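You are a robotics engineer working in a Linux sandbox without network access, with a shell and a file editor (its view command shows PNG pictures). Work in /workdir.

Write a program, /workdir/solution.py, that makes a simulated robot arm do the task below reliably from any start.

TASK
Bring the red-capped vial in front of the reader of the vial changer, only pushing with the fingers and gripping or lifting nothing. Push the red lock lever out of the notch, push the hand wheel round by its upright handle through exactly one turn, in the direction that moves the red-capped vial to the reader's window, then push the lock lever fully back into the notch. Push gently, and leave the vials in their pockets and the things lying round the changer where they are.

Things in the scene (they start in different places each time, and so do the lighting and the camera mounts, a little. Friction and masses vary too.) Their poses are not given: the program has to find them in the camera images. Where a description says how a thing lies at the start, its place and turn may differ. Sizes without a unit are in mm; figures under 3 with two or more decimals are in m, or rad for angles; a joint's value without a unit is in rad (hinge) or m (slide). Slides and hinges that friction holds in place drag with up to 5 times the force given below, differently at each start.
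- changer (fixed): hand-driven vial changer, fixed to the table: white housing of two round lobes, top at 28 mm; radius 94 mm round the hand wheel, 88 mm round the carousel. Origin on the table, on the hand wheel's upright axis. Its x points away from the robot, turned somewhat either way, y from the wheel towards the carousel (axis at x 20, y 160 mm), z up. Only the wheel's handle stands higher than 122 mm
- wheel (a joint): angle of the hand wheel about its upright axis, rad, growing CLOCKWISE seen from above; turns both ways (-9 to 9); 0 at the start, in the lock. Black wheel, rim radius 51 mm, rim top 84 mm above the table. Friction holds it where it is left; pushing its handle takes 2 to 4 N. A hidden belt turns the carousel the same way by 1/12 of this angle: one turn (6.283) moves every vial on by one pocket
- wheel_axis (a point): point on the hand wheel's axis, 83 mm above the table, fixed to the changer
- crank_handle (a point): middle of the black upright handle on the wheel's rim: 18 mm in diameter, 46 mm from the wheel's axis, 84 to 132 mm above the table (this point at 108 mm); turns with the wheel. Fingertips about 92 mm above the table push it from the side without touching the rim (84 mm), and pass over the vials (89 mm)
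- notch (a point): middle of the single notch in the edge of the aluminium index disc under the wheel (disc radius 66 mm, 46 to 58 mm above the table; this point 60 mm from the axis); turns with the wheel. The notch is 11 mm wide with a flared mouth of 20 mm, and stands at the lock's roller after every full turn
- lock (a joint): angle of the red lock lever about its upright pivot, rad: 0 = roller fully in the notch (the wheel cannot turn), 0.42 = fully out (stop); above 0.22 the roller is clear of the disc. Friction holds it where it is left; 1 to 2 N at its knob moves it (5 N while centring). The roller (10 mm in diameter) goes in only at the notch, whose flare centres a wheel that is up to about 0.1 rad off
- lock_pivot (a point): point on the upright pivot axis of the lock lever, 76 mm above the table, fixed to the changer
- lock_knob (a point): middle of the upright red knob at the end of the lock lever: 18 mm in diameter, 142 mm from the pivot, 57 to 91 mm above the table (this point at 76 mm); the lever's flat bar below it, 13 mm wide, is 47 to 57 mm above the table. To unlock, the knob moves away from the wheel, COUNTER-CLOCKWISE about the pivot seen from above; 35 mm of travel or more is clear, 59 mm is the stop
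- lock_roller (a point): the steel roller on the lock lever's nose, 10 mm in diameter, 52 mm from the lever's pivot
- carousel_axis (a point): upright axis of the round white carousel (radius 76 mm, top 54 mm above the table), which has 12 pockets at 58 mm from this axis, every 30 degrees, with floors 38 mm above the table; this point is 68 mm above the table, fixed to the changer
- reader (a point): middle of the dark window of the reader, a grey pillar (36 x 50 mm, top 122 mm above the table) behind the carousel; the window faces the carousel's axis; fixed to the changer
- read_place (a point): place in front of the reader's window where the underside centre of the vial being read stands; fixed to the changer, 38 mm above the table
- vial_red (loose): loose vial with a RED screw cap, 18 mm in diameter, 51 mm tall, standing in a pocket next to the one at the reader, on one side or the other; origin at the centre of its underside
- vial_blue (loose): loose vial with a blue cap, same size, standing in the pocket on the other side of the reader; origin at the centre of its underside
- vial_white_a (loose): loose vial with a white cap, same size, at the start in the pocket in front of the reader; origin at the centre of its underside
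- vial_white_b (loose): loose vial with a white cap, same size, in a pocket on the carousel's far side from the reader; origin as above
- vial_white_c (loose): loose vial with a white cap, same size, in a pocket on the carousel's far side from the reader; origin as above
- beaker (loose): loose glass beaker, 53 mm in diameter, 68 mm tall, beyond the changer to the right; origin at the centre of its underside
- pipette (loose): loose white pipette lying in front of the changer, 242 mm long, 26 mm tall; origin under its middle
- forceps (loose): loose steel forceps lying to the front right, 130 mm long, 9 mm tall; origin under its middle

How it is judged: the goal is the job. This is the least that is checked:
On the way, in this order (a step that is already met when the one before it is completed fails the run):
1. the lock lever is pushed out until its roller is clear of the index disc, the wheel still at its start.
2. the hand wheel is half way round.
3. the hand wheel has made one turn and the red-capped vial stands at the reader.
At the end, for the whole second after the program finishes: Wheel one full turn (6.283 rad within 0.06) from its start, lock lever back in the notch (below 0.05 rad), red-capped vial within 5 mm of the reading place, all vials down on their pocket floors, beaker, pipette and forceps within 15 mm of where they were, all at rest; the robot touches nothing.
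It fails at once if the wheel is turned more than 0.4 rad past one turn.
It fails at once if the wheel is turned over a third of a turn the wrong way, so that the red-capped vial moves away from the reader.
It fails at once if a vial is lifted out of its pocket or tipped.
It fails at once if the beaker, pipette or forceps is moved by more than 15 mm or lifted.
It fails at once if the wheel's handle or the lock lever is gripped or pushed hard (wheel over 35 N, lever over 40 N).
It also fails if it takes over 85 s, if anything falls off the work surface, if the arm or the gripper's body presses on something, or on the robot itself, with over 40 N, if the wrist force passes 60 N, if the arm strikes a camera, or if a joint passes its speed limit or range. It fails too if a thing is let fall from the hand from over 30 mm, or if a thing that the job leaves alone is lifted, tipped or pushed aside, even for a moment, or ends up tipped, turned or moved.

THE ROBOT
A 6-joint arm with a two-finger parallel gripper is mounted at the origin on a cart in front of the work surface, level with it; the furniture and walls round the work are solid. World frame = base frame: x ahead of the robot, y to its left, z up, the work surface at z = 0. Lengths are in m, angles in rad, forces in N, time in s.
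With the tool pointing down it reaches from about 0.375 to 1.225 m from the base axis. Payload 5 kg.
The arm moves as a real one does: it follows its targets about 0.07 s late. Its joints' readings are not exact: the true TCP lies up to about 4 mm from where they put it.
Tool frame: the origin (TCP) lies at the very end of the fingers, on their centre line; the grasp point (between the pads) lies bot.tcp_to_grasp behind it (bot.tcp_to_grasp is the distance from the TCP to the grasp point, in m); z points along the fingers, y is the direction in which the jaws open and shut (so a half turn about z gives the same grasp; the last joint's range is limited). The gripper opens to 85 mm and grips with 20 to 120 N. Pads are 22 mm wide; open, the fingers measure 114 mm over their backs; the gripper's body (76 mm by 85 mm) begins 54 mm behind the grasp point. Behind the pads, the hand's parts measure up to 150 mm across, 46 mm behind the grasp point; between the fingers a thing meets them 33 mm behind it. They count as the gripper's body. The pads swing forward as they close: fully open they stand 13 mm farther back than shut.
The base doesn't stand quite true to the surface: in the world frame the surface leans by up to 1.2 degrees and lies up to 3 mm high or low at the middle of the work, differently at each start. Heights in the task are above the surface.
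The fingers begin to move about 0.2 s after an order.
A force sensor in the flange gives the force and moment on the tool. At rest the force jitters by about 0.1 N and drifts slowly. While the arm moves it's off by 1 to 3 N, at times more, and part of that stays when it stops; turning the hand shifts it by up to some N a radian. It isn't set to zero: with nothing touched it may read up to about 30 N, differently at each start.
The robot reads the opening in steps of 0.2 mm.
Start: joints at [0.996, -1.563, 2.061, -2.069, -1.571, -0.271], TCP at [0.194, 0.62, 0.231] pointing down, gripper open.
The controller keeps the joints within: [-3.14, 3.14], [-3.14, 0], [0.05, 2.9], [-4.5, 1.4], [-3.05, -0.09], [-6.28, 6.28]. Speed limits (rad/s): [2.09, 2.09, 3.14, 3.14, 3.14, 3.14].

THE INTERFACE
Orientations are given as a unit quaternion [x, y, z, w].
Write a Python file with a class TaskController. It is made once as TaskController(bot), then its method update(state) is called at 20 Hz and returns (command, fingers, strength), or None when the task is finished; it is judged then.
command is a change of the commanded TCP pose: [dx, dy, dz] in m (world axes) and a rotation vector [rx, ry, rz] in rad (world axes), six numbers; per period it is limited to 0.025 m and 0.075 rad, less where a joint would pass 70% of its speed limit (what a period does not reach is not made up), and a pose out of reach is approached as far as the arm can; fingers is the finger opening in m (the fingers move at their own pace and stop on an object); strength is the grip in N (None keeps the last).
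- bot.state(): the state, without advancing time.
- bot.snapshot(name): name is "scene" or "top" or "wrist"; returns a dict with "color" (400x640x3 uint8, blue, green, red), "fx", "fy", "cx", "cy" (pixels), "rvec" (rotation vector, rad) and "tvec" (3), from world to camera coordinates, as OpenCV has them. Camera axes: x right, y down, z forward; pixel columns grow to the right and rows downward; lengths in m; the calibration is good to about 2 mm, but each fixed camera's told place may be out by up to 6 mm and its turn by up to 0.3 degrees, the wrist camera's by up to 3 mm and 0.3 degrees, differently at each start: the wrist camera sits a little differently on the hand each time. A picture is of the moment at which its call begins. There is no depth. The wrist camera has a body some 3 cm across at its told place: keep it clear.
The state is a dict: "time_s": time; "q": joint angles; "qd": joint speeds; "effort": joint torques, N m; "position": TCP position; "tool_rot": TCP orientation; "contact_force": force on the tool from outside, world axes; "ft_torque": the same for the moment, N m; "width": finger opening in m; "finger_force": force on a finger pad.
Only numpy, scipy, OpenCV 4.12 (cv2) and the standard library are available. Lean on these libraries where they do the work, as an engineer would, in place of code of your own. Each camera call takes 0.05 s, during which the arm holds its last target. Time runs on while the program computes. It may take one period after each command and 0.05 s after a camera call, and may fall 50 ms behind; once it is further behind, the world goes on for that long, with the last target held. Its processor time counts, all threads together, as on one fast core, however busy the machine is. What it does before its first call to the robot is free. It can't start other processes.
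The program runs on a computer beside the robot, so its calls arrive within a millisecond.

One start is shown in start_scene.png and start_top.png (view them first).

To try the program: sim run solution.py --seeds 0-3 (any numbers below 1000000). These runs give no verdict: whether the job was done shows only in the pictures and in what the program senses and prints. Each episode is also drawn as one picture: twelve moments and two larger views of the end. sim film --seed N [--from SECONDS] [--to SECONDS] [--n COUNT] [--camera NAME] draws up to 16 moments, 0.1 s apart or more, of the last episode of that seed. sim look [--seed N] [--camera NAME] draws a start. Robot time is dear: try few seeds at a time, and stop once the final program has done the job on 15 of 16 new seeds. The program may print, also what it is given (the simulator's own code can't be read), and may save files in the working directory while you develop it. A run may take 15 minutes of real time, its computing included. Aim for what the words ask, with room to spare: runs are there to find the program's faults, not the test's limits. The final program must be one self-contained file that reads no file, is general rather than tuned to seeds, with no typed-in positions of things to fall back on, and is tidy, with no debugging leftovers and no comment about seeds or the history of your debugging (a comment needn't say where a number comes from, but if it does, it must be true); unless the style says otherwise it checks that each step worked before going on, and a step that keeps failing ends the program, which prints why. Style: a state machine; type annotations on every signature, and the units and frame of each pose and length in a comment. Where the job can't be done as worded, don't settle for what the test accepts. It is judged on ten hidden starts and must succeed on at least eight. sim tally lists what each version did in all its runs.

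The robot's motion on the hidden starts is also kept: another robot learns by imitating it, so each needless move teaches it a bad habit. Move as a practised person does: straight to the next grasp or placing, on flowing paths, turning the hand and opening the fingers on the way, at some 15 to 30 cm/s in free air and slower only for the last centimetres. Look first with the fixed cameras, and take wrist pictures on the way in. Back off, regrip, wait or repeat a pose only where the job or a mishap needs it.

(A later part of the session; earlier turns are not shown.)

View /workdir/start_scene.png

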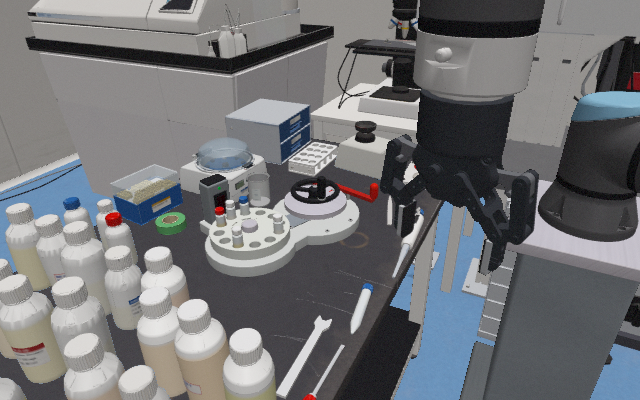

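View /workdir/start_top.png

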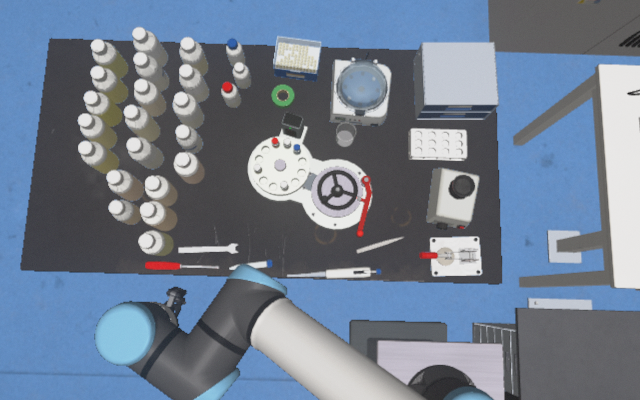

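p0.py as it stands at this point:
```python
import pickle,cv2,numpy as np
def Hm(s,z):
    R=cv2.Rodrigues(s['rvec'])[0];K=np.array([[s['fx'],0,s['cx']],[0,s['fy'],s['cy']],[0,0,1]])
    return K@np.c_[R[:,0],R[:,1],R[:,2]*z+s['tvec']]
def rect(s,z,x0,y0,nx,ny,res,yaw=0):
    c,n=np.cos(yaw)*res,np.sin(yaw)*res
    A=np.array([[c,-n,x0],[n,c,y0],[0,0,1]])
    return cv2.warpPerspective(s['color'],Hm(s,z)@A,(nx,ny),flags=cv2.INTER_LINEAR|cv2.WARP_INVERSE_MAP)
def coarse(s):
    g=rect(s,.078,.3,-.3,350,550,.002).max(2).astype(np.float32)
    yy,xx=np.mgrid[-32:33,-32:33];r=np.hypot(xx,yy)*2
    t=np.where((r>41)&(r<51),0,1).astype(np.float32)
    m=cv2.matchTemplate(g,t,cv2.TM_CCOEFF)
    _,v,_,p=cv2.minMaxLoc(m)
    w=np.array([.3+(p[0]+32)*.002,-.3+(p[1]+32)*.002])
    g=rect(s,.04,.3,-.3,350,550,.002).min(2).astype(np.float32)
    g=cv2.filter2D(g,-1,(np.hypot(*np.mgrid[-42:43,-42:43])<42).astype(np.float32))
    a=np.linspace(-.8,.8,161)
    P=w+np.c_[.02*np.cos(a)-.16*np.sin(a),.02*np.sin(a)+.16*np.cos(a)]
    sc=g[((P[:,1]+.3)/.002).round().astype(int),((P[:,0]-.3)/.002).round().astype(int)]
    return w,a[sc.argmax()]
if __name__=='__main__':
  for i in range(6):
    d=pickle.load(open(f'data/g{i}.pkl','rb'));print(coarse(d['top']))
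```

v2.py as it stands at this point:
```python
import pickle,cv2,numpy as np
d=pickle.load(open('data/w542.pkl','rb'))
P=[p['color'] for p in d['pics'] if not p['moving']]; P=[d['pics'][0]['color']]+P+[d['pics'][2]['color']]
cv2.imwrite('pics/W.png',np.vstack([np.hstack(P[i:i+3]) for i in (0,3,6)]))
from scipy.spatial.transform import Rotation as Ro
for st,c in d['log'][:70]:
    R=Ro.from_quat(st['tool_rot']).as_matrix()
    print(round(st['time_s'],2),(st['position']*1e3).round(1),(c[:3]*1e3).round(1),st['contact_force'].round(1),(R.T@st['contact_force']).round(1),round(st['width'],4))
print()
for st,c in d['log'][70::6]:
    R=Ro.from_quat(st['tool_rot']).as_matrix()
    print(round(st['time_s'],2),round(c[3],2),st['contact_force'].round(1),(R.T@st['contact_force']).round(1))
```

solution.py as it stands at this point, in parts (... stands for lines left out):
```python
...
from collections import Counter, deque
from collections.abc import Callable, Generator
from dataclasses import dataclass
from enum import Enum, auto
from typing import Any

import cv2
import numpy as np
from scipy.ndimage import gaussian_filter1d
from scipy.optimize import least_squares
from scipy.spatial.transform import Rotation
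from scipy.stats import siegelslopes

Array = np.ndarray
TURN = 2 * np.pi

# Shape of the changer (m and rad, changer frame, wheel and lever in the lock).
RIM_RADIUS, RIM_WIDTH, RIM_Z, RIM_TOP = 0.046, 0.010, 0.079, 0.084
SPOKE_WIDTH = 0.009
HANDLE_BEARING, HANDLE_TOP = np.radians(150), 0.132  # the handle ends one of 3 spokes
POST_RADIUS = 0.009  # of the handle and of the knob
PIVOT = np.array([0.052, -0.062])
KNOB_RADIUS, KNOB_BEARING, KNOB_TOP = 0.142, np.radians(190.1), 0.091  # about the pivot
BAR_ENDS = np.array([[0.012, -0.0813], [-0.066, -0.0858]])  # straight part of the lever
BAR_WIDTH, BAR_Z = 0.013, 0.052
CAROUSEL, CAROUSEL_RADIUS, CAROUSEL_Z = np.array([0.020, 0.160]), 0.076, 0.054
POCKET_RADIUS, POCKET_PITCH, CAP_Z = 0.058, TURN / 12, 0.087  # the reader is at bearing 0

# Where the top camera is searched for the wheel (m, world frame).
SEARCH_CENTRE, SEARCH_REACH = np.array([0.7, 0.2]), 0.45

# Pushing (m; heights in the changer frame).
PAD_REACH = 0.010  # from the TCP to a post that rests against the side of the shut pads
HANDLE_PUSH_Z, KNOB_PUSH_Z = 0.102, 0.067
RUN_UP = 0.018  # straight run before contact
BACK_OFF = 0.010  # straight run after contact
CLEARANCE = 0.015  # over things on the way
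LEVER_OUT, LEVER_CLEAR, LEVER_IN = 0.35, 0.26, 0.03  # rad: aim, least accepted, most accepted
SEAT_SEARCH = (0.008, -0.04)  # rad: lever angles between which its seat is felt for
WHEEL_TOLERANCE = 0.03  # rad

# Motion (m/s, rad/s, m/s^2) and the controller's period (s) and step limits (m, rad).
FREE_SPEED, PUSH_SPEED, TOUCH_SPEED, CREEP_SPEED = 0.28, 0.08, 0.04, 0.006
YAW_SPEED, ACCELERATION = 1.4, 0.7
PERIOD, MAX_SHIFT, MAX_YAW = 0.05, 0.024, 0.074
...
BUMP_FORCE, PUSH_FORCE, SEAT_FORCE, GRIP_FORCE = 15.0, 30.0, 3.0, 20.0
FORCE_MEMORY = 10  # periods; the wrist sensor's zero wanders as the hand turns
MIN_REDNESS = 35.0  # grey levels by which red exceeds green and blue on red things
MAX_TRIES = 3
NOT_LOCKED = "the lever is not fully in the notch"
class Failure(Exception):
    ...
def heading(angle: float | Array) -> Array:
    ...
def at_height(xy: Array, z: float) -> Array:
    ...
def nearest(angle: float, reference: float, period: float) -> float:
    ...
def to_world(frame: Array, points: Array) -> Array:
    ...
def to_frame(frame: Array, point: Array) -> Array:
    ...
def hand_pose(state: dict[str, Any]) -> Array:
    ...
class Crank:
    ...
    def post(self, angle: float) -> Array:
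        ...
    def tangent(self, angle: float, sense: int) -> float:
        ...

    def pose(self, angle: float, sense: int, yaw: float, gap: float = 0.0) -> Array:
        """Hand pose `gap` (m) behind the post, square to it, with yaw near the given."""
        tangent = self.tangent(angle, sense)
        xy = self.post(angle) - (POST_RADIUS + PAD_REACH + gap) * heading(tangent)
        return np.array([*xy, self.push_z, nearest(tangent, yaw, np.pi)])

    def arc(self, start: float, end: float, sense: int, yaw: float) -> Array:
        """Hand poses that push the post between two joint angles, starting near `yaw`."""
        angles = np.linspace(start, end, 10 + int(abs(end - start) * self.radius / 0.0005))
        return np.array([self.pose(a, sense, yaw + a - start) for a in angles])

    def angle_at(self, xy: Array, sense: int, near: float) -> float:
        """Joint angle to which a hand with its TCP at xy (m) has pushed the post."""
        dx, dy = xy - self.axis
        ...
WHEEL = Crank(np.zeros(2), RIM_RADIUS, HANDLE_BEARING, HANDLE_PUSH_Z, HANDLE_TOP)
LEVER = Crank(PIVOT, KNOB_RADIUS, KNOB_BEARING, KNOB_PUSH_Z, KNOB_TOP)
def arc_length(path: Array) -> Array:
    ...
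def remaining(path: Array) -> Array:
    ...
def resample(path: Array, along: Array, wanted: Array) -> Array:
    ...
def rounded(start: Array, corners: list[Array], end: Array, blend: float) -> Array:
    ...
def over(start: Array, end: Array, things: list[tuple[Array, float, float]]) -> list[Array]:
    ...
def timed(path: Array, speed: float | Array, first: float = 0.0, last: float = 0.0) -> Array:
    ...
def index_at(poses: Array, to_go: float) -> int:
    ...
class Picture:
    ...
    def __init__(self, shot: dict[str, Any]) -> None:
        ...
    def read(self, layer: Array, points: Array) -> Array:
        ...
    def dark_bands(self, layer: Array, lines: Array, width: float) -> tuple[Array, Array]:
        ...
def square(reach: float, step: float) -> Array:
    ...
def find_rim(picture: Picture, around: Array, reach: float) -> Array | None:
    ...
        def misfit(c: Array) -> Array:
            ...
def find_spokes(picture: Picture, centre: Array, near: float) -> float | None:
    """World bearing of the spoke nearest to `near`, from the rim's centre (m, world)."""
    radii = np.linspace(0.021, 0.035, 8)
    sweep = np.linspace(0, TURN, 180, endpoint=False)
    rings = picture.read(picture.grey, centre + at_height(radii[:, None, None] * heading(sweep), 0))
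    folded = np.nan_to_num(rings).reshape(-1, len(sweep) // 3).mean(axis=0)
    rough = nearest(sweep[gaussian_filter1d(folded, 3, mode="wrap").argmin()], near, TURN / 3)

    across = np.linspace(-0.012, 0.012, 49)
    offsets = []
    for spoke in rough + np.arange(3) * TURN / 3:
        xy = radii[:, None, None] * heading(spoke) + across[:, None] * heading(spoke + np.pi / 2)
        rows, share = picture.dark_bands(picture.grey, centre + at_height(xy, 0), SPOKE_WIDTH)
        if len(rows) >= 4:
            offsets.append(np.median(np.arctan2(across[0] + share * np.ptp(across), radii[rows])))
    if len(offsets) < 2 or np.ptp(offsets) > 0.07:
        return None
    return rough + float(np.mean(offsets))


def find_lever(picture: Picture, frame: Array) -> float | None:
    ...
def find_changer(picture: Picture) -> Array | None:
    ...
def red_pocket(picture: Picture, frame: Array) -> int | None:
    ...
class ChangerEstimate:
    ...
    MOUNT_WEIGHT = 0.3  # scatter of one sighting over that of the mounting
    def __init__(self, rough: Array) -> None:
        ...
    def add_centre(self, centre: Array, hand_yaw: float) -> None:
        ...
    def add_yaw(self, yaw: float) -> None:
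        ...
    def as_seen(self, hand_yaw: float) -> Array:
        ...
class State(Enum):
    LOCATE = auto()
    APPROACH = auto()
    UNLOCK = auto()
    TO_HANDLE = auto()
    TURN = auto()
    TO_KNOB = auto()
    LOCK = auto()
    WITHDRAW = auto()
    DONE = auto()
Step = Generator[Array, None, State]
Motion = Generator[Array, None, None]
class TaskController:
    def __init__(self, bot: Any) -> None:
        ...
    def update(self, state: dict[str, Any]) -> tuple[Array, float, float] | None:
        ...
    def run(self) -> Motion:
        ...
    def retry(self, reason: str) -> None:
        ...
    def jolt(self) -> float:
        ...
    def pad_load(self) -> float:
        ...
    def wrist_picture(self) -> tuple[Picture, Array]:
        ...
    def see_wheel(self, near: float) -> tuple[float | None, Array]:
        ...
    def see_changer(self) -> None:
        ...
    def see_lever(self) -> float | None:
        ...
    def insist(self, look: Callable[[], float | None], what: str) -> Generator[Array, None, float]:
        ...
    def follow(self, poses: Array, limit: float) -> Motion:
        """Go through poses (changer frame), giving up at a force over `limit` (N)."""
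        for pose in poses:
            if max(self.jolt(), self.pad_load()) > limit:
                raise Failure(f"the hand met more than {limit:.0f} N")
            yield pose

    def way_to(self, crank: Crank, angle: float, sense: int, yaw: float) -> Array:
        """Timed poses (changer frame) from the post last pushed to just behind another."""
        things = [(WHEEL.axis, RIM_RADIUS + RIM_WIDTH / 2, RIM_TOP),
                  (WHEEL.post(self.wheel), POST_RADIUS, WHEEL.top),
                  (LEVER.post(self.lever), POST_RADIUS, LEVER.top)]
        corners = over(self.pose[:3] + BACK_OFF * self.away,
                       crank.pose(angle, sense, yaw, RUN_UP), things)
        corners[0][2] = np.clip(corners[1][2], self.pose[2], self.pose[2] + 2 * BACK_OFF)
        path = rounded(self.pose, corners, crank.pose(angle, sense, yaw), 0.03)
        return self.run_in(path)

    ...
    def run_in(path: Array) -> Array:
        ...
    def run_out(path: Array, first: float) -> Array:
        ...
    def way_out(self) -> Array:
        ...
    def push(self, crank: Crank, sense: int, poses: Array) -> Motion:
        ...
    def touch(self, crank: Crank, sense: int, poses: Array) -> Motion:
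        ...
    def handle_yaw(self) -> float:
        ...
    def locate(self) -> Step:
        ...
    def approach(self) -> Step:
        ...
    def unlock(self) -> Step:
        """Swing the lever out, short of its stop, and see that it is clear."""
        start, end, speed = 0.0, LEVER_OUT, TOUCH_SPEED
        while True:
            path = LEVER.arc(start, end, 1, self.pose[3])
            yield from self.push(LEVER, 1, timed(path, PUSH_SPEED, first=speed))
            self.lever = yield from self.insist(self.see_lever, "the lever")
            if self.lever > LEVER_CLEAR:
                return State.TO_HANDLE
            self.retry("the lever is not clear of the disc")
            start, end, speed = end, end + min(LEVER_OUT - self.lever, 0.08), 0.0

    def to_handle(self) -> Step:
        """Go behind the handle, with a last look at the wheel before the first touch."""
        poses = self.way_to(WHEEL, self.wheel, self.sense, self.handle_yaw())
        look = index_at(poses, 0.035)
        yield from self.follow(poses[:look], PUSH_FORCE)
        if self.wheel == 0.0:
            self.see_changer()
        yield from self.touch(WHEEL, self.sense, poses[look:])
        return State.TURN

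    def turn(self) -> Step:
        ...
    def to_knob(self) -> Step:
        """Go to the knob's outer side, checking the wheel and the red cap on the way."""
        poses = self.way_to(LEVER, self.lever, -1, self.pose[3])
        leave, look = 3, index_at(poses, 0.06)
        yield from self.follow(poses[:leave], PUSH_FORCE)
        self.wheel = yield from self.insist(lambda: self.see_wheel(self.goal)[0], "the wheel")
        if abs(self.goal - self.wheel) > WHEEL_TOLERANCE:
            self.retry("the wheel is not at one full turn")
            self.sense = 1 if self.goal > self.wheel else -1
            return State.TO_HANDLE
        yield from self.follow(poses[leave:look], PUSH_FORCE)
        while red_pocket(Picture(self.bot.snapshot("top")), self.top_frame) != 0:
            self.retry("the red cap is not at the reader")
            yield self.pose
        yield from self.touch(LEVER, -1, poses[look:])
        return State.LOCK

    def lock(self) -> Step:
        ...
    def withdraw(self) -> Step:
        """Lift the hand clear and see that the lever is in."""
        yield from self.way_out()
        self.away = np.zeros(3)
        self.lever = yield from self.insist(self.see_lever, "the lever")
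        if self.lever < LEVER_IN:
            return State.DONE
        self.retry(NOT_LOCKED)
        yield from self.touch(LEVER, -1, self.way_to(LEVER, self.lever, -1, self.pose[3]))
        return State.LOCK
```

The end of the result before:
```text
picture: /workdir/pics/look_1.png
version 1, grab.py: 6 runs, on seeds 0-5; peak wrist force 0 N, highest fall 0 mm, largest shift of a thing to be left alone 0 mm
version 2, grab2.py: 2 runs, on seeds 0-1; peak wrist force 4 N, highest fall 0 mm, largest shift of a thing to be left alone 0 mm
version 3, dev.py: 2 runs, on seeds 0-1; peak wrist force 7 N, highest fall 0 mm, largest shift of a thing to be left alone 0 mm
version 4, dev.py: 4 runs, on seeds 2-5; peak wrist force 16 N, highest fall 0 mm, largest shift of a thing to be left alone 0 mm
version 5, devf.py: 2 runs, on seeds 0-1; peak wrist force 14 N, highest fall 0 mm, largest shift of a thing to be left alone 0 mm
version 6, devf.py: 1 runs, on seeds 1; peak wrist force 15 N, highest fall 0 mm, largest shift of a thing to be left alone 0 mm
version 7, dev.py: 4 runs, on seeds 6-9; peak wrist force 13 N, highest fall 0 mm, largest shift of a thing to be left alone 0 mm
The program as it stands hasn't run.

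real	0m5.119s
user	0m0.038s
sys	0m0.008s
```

```bash
cd /workdir; mkdir -p looks; for s in $(seq 100 139); do f=$(sim look --seed $s --camera top | awk '{print $2}'); cp $f looks/$s.png; done
cat > dist.py <<'E'
import pickle,cv2,numpy as np,glob
from solution import *
ref=pickle.load(open('data/r_513_174.pkl','rb'))['pics'][0]
sift=cv2.SIFT_create();mask=np.zeros((400,640),np.uint8);mask[25:270,20:500]=255;mask[105:270,240:415]=0
k0,d0=sift.detectAndCompute(ref['color'],mask);out=[]
for f in sorted(glob.glob('looks/*.png')):
    im=cv2.imread(f);k,d=sift.detectAndCompute(im,None)
    m=[a for a,b in cv2.BFMatcher().knnMatch(d0,d,k=2) if a.distance<.75*b.distance]
    H,_=cv2.findHomography(np.float32([k[a.trainIdx].pt for a in m]),np.float32([k0[a.queryIdx].pt for a in m]),cv2.RANSAC,2)
    w=cv2.warpPerspective(im,H,(640,400));p=Picture(dict(ref,color=w));fr=find_changer(p)
    if fr is None: print(f,None);continue
    red=[round(float(p.read(p.redness,to_world(fr,at_height(CAROUSEL+POCKET_RADIUS*heading(k*POCKET_PITCH)+square(.005,.001),CAP_Z))).mean())) for k in(-1,0,1)]
    e=to_world(fr,LEVER.pose(.35,-1,0,RUN_UP)[:3]);print(f,im.shape,fr.round(3),red,e.round(3));out.append((e[1],w))
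out.sort(key=lambda t:t[0])
cv2.imwrite('pics/T.png',np.vstack([np.hstack([cv2.resize(o[1][110:280,300:500],None,fx=3,fy=3,interpolation=cv2.INTER_CUBIC) for o in out[i:i+3]]) for i in(0,3)]))
E
python dist.py
```

View /workdir/pics/T.png

```text
looks/100.png (400, 640, 3) [ 0.542  0.214  0.    -0.02 ] [136, -1, -92] [0.486 0.049 0.067]
looks/101.png (400, 640, 3) [ 0.539  0.2    0.    -0.076] [174, 0, -117] [0.474 0.039 0.067]
looks/102.png (400, 640, 3) [ 0.466  0.321  0.    -0.196] [157, -1, -117] [0.383 0.169 0.067]
looks/103.png (400, 640, 3) [0.522 0.201 0.    0.279] [182, 2, -115] [0.518 0.028 0.067]
looks/104.png (400, 640, 3) [ 0.481  0.311  0.    -0.367] [-131, -1, 185] [0.373 0.175 0.067]
looks/105.png (400, 640, 3) [ 0.547  0.278  0.    -0.026] [-117, 1, 181] [0.491 0.114 0.067]
looks/106.png (400, 640, 3) [0.542 0.254 0.    0.119] [-122, 0, 179] [0.51  0.084 0.067]
looks/107.png (400, 640, 3) [ 0.504  0.276  0.    -0.093] [182, 0, -117] [0.437 0.116 0.067]
looks/108.png (400, 640, 3) [ 0.564  0.308  0.    -0.036] [-129, -2, 187] [0.506 0.145 0.067]
looks/109.png (400, 640, 3) [ 0.463  0.323  0.    -0.421] [-114, 1, 185] [0.347 0.194 0.067]
looks/110.png (400, 640, 3) [0.506 0.257 0.    0.33 ] [190, 0, -122] [0.51  0.084 0.067]
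looks/111.png (400, 640, 3) [0.521 0.224 0.    0.048] [190, 0, -123] [0.476 0.056 0.067]
looks/112.png (400, 640, 3) [ 0.471  0.361  0.    -0.253] [-122, 1, 173] [0.379 0.214 0.067]
looks/113.png (400, 640, 3) [0.514 0.232 0.    0.245] [-94, 3, 150] [0.503 0.059 0.067]
looks/114.png (400, 640, 3) [ 0.528  0.245  0.    -0.042] [-120, -1, 183] [0.469 0.082 0.067]
looks/115.png (400, 640, 3) [ 0.53   0.227  0.    -0.05 ] [184, 2, -117] [0.47  0.065 0.067]
looks/116.png (400, 640, 3) [0.503 0.347 0.    0.271] [-98, -1, 147] [0.497 0.174 0.067]
looks/117.png (400, 640, 3) [ 0.492  0.235  0.    -0.436] [190, -1, -126] [0.375 0.108 0.067]
looks/118.png (400, 640, 3) [ 0.55   0.322  0.    -0.236] [182, 0, -120] [0.46  0.173 0.067]
looks/119.png (400, 640, 3) [ 0.494  0.342  0.    -0.457] [181, 1, -115] [0.374 0.216 0.067]
looks/120.png (400, 640, 3) [0.552 0.254 0.    0.214] [-118, 1, 185] [0.536 0.081 0.067]
looks/121.png (400, 640, 3) [ 0.477  0.267  0.    -0.301] [148, -2, -111] [0.378 0.124 0.067]
looks/122.png (400, 640, 3) [ 0.468  0.272  0.    -0.41 ] [132, 0, -86] [0.354 0.141 0.067]
looks/123.png (400, 640, 3) [ 0.493  0.334  0.    -0.047] [189, -1, -132] [0.433 0.171 0.067]
looks/124.png (400, 640, 3) [0.545 0.236 0.    0.409] [-128, -1, 193] [0.563 0.064 0.067]
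looks/125.png (400, 640, 3) [0.48  0.278 0.    0.044] [-90, -2, 139] [0.435 0.111 0.067]
looks/126.png (400, 640, 3) [0.491 0.353 0.    0.286] [187, 0, -122] [0.488 0.18  0.067]
looks/127.png (400, 640, 3) [0.526 0.221 0.    0.317] [-100, 1, 154] [0.528 0.048 0.067]
looks/128.png (400, 640, 3) [0.52  0.232 0.    0.147] [191, -1, -130] [0.493 0.061 0.067]
looks/129.png (400, 640, 3) [0.553 0.229 0.    0.41 ] [192, 1, -125] [0.571 0.057 0.067]
looks/130.png (400, 640, 3) [ 0.462  0.295  0.    -0.219] [-115, 2, 183] [0.375 0.145 0.067]
looks/131.png (400, 640, 3) [0.532 0.205 0.    0.059] [-116, 1, 174] [0.49  0.037 0.067]
looks/132.png (400, 640, 3) [0.501 0.34  0.    0.231] [-125, 0, 194] [0.488 0.167 0.067]
looks/133.png (400, 640, 3) [ 0.473  0.268  0.    -0.262] [150, 0, -96] [0.38  0.122 0.067]
looks/134.png (400, 640, 3) [0.513 0.31  0.    0.096] [183, -1, -126] [0.477 0.14  0.067]
looks/135.png (400, 640, 3) [0.554 0.206 0.    0.312] [163, 3, -94] [0.555 0.033 0.067]
looks/136.png (400, 640, 3) [ 0.47   0.289  0.    -0.016] [-102, 0, 170] [0.416 0.124 0.067]
looks/137.png (400, 640, 3) [0.515 0.292 0.    0.423] [-121, 0, 182] [0.535 0.12  0.067]
looks/138.png (400, 640, 3) [0.556 0.256 0.    0.425] [-94, 0, 142] [0.577 0.083 0.067]
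looks/139.png (400, 640, 3) [ 0.505  0.281  0.    -0.034] [-101, 0, 150] [0.447 0.117 0.067]
```

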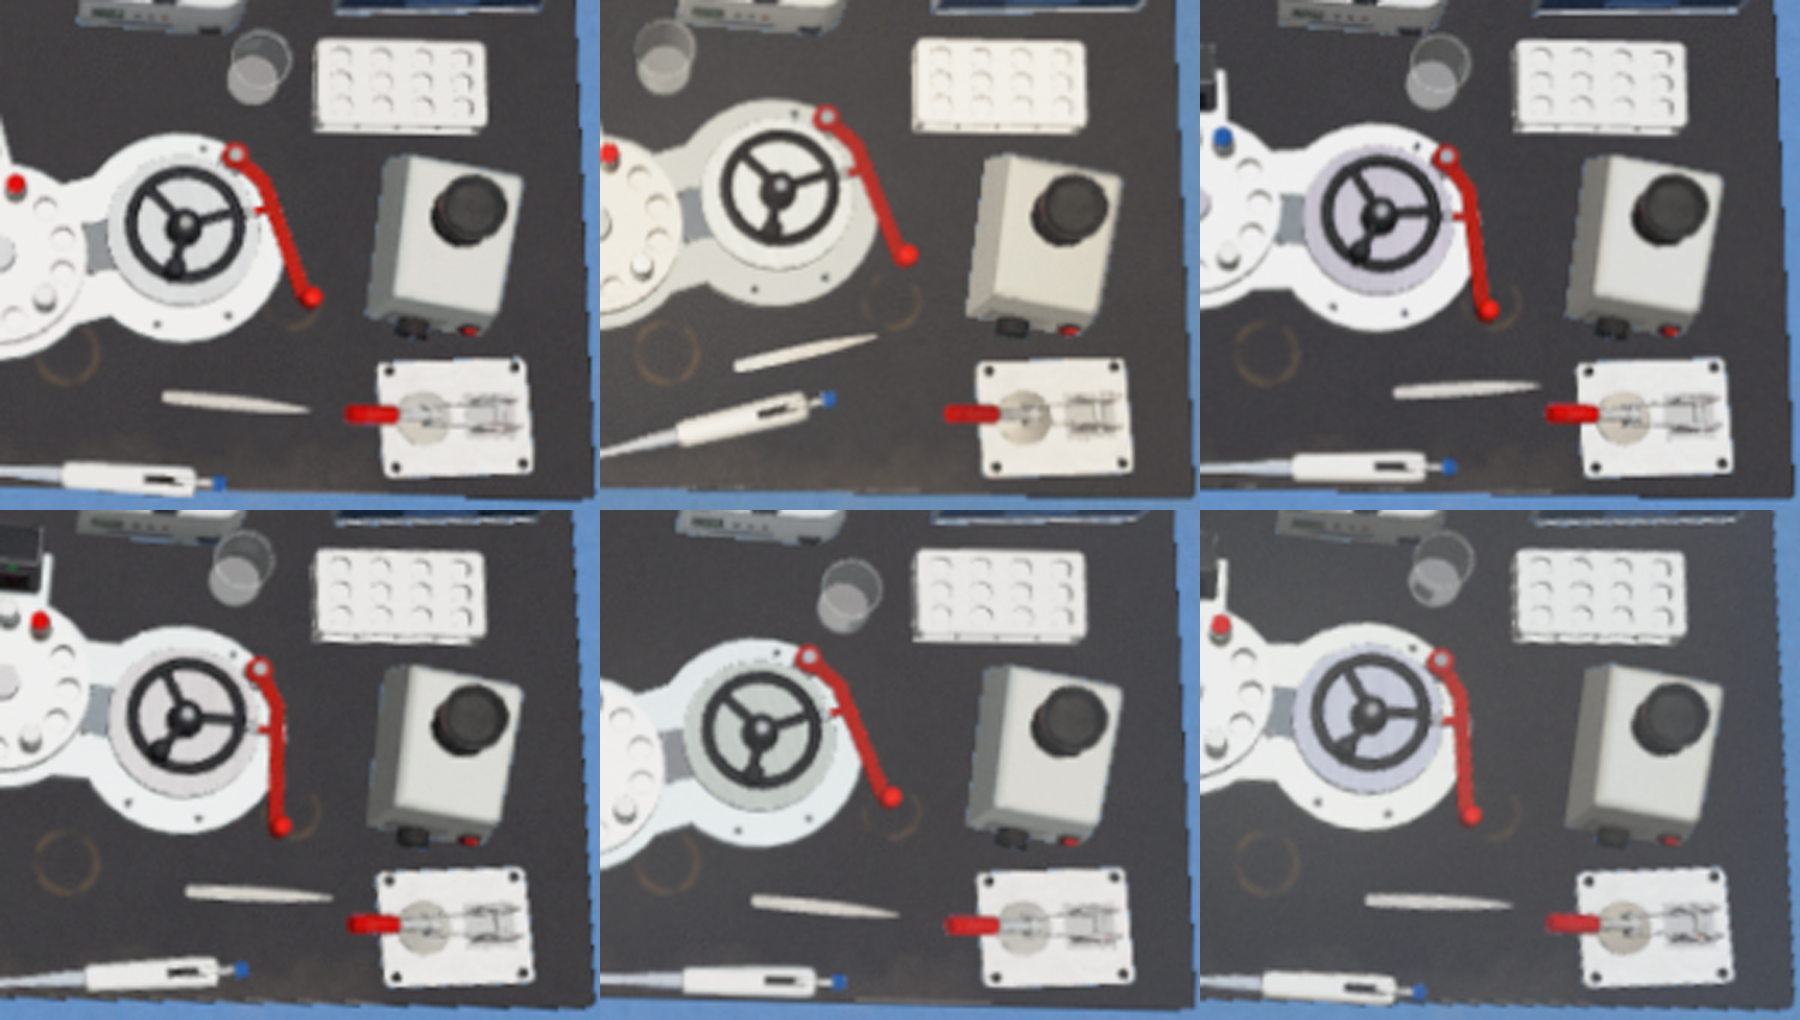

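```bash
cd /workdir; cat > mx.py <<'E'
from p0 import *
d=pickle.load(open('data/r_513_174.pkl','rb'));w=pickle.load(open('data/w542.pkl','rb'))
rows=[]
for z in(0,.067,.08):
    r=[]
    for s in(d['pics'][0],d['pics'][9],w['pics'][9]):
        im=rect(s,z,.36,-.14,560,440,.0005)
        for k in range(0,560,40): cv2.line(im,(k,0),(k,440),(0,160,160),1);cv2.putText(im,str(360+k//2),(k,12),0,.35,(0,255,255))
        for k in range(0,440,40): cv2.line(im,(0,k),(560,k),(0,160,160),1);cv2.putText(im,str(-140+k//2),(0,k),0,.35,(0,255,255))
        for l in d['log']:
            if l['S'] in('TO_KNOB','LOCK') and l['position'][2]<.09: cv2.circle(im,(int((l['position'][0]-.36)/.0005),int((l['position'][1]+.14)/.0005)),3,(255,0,255),-1)
        r.append(im)
    rows.append(np.hstack(r))
cv2.imwrite('pics/T.png',np.vstack(rows))
E
python mx.py
```

View /workdir/pics/T.png

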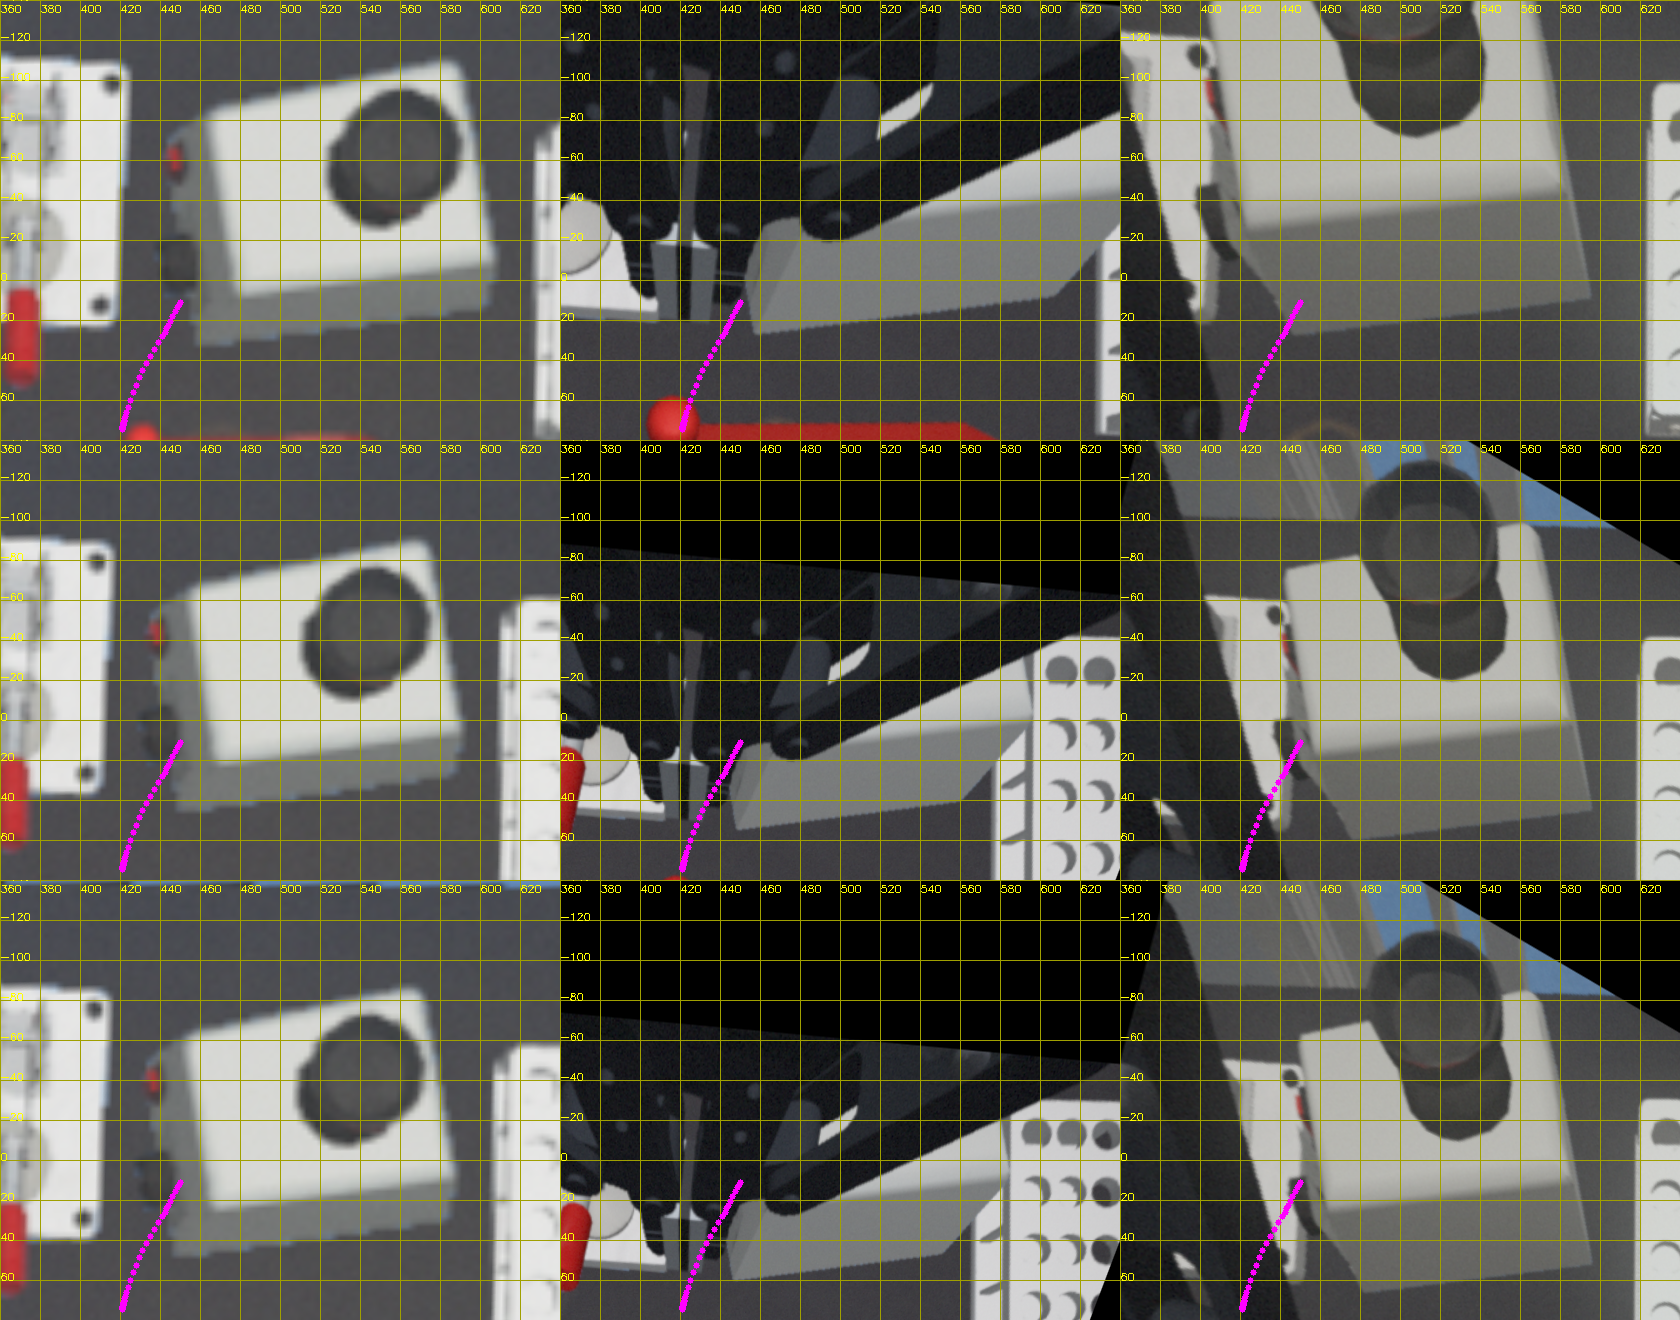

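```bash
cd /workdir; python - <<'E'
s=open('solution.py').read()
def rep(a,b,n=1):
    global s
    assert s.count(a)==n,(a,s.count(a)); s=s.replace(a,b)
rep("0.102, 0.067","0.102, 0.073")
rep("= 0.35, 0.26, 0.03","= 0.305, 0.26, 0.03")
rep("RUN_UP = 0.018  # straight run before contact\n","RUN_UP = 0.018  # straight run before contact\nLOCK_RUN_UP = 0.008  # kept short: other things may stand just outside the open lever\n")
rep('''sense: int, yaw: float) -> Array:
        """Timed poses (changer frame) from the post last pushed to just behind another."""
''','''sense: int, yaw: float, run_up: float) -> Array:
        """Timed poses (changer frame) from the post last pushed to touching another.

        The last `run_up` (m) is along the coming push.
        """
''')
rep("crank.pose(angle, sense, yaw, RUN_UP), things","crank.pose(angle, sense, yaw, run_up), things")
rep("self.sense, self.handle_yaw())","self.sense, self.handle_yaw(), RUN_UP)")
rep("        poses = self.way_to(LEVER, self.lever, -1, self.pose[3])\n","        poses = self.way_to(LEVER, self.lever, -1, self.pose[3], LOCK_RUN_UP)\n")
rep("        yield from self.touch(LEVER, -1, self.way_to(LEVER, self.lever, -1, self.pose[3]))\n","        poses = self.way_to(LEVER, self.lever, -1, self.pose[3], LOCK_RUN_UP)\n        yield from self.touch(LEVER, -1, poses)\n")
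rep('''        start, end, speed = 0.0, LEVER_OUT, TOUCH_SPEED
        while True:
            path = LEVER.arc(start, end, 1, self.pose[3])
            yield from self.push(LEVER, 1, timed(path, PUSH_SPEED, first=speed))
''','''        start, end, speed = 0.0, LEVER_OUT, TOUCH_SPEED
        while True:
            path = LEVER.arc(start, end, 1, self.pose[3])
            yield from self.push(LEVER, 1, self.run_out(path, speed))
''')
rep('''    """World bearing of the spoke nearest to `near`, from the rim's centre (m, world)."""''',
'''    """World bearing of the handle's spoke, within 60 degrees of `near`.

    `centre` is that of the rim (m, world frame).
    """''')
rep('''    across = np.linspace(-0.012, 0.012, 49)
    offsets = []
''','''    # Where the handle stands in front of the wheel, as xy (m) from the rim's centre.
    eye = picture.eye - centre
    enlarged = eye[2] / (eye[2] - np.linspace(0, HANDLE_TOP - POST_RADIUS - RIM_Z, 12))
    hidden = eye[:2] + enlarged[:, None] * (RIM_RADIUS * heading(rough) - eye[:2])

    across = np.linspace(-0.012, 0.012, 49)
    offsets = []
''')
rep('''        if len(rows) >= 4:
            offsets''','''        gaps = cdist(radii[rows, None] * heading(spoke), hidden) - POST_RADIUS * enlarged
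        free = gaps.min(axis=1) > SPOKE_WIDTH / 2
        rows, share = rows[free], share[free]
        if len(rows) >= 3:
            offsets''')
rep("from scipy.spatial.transform","from scipy.spatial.distance import cdist\nfrom scipy.spatial.transform")
open('solution.py','w').write(s)
E
cat > off2.py <<'E'
import pickle,glob,numpy as np
from solution import *
for f in sorted(glob.glob('data/r_*.pkl')):
    d=pickle.load(open(f,'rb'));fr=find_changer(Picture(d['pics'][0]));o=[]
    W=[p for p in d['pics'] if p['name']=='wrist']
    for s in (W[0],W[1],W[3]):
        p=Picture(s);c=find_rim(p,fr[:3]+[0,0,RIM_Z],.026);a=None if c is None else find_spokes(p,c,fr[3]+HANDLE_BEARING)
        o.append(a and round(float(a-HANDLE_BEARING-fr[3])*1e3,1))
    print(f,o)
E
python off2.py; python dist.py | grep -c None; cat solution.py devtail.py > dev.py; sim run dev.py --seeds 6;  sim run dev.py --seeds 103; sim run dev.py --seeds 135
```

```text
data/r_490_290.pkl [None, 10.4, 11.2]
data/r_501_260.pkl [-2.4, -2.9, 0.2]
data/r_501_267.pkl [-1.1, -2.3, 1.1]
data/r_507_291.pkl [-6.0, -5.4, -0.5]
data/r_513_174.pkl [11.4, 9.3, 6.0]
data/r_522_251.pkl [5.5, 3.7, 4.1]
data/r_539_257.pkl [-6.6, -6.7, -4.5]
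data/r_539_271.pkl [4.0, 3.7, 8.6]
data/r_541_248.pkl [4.8, 3.0, 6.4]
data/r_558_231.pkl [-0.9, -0.0, -0.4]
0
seed 6: ran (15.05 s)
  peaks (forces smoothed over 0.04 s; joint_speed as a share of its limit): {'wrist_N': 10.09, 'joint_speed': 0.64}
  printed:
    2.20 APPROACH wheel near 0.000 -> 0.0114 [513.2 172.2   3.4 -72.4] [-0.  0.] 23ms
    2.50 APPROACH wheel near 0.000 -> -0.0017 [513.  172.3   3.3 -61. ] [ 0.1 -0.1] 27ms
    4.00 UNLOCK lever 0.32880528027399003
    4.75 TO_HANDLE wheel near 0.000 -> -0.0006 [513.  173.3   3.5 -61.8] [-0.9  0.1] 28ms
    7.25 TURN wheel near -2.683 -> -2.5907 [512.3 172.7   4.  -62. ] [-0.2 -0.5] 29ms
    9.45 TURN wheel near -5.683 -> -5.5944 [512.3 172.7   4.  -62. ] [-0.2 -0.5] 24ms
    10.35 TO_KNOB wheel near -6.283 -> -6.2754 [512.2 172.7   4.1 -62. ] [-0.3 -0.5] 25ms
    13.70 WITHDRAW lever -0.005464566968315078
    Done: the red-capped vial is at the reader and the wheel is locked.
    /workdir/data/r_513_174.pkl top [ 0.514  0.175  0.    -0.072] goal -6.28 {'APPROACH': [4.0, 0.0], 'UNLOCK': [7.5, 4.8], 'TO_HANDLE': [7.4, 4.5], 'TURN': [5.4, 5.9], 'TO_KNOB': [5.6, 2.0], 'LOCK': [6.9, 4.9], 'WITHDRAW': [10.5, 9.7], 'DONE': [4.1, 0.0]} q6 [-2.25, 5.31]
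seed 6 drawn, picture: /workdir/pics/film_22_6.png
1 run
seed 103: ran (15.8 s)
  peaks (forces smoothed over 0.04 s; joint_speed as a share of its limit): {'wrist_N': 11.5, 'joint_speed': 0.5}
  printed:
    2.20 APPROACH wheel near 0.000 -> 0.0017 [516.9 199.8  -2.3 279.4] [0. 0.] 23ms
    2.50 APPROACH wheel near 0.000 -> 0.0014 [517.1 200.3  -2.4 281.2] [-0.2 -0.4] 27ms
    4.00 UNLOCK lever 0.3048250234952741
    5.30 TO_HANDLE wheel near 0.000 -> -0.0005 [518.4 198.9  -2.  281.9] [-2.  -0.2] 30ms
    7.80 TURN wheel near 2.683 -> 2.6018 [518.8 199.2  -2.  281.7] [-2.  -0.6] 27ms
    10.00 TURN wheel near 5.683 -> 5.6175 [518.9 199.1  -1.8 281.7] [-2.  -0.7] 21ms
    10.85 TO_KNOB wheel near 6.283 -> 6.2834 [518.9 199.1  -1.7 281.7] [-2.1 -0.6] 23ms
    14.45 WITHDRAW lever 0.002241120429885904
    Done: the red-capped vial is at the reader and the wheel is locked.
    /workdir/data/r_520_213.pkl top [0.52  0.213 0.    0.279] goal 6.28 {'APPROACH': [4.1, 0.0], 'UNLOCK': [7.1, 4.6], 'TO_HANDLE': [8.3, 4.4], 'TURN': [6.0, 3.4], 'TO_KNOB': [4.5, 2.1], 'LOCK': [8.0, 4.4], 'WITHDRAW': [14.3, 9.9], 'DONE': [3.5, 0.0]} q6 [-5.74, 1.92]
seed 103 drawn, picture: /workdir/pics/film_23_103.png
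1 run
seed 135: ran (15.95 s)
  peaks (forces smoothed over 0.04 s; joint_speed as a share of its limit): {'wrist_N': 11.36, 'joint_speed': 0.49}
  printed:
    2.30 APPROACH wheel near 0.000 -> 0.0024 [551.5 209.1  -2.9 317.5] [0. 0.] 26ms
    2.60 APPROACH wheel near 0.000 -> -0.0004 [551.9 209.2  -3.  319.9] [-0.3 -0.1] 27ms
    4.10 UNLOCK lever 0.29164299147857176
    5.40 TO_HANDLE wheel near 0.000 -> 0.0007 [551.  206.4  -2.4 319.7] [-1.2  2.6] 29ms
    7.90 TURN wheel near 2.683 -> 2.5815 [551.9 206.3  -1.9 319.9] [-1.8  1.8] 21ms
    10.10 TURN wheel near 5.683 -> 5.6381 [551.8 206.2  -1.7 319.9] [-1.7  1.9] 25ms
    10.95 TO_KNOB wheel near 6.283 -> 6.281 [551.9 206.1  -1.7 319.9] [-1.7  2. ] 14ms
    14.60 WITHDRAW lever -0.012623764591806468
    Done: the red-capped vial is at the reader and the wheel is locked.
    /workdir/data/r_550_205.pkl top [0.551 0.206 0.    0.318] goal 6.28 {'APPROACH': [4.6, 0.0], 'UNLOCK': [6.8, 3.5], 'TO_HANDLE': [6.3, 3.3], 'TURN': [6.4, 4.0], 'TO_KNOB': [5.3, 1.9], 'LOCK': [5.8, 4.3], 'WITHDRAW': [13.7, 9.6], 'DONE': [5.0, 0.0]} q6 [-5.73, 1.88]
seed 135 drawn, picture: /workdir/pics/film_24_135.png
1 run
```

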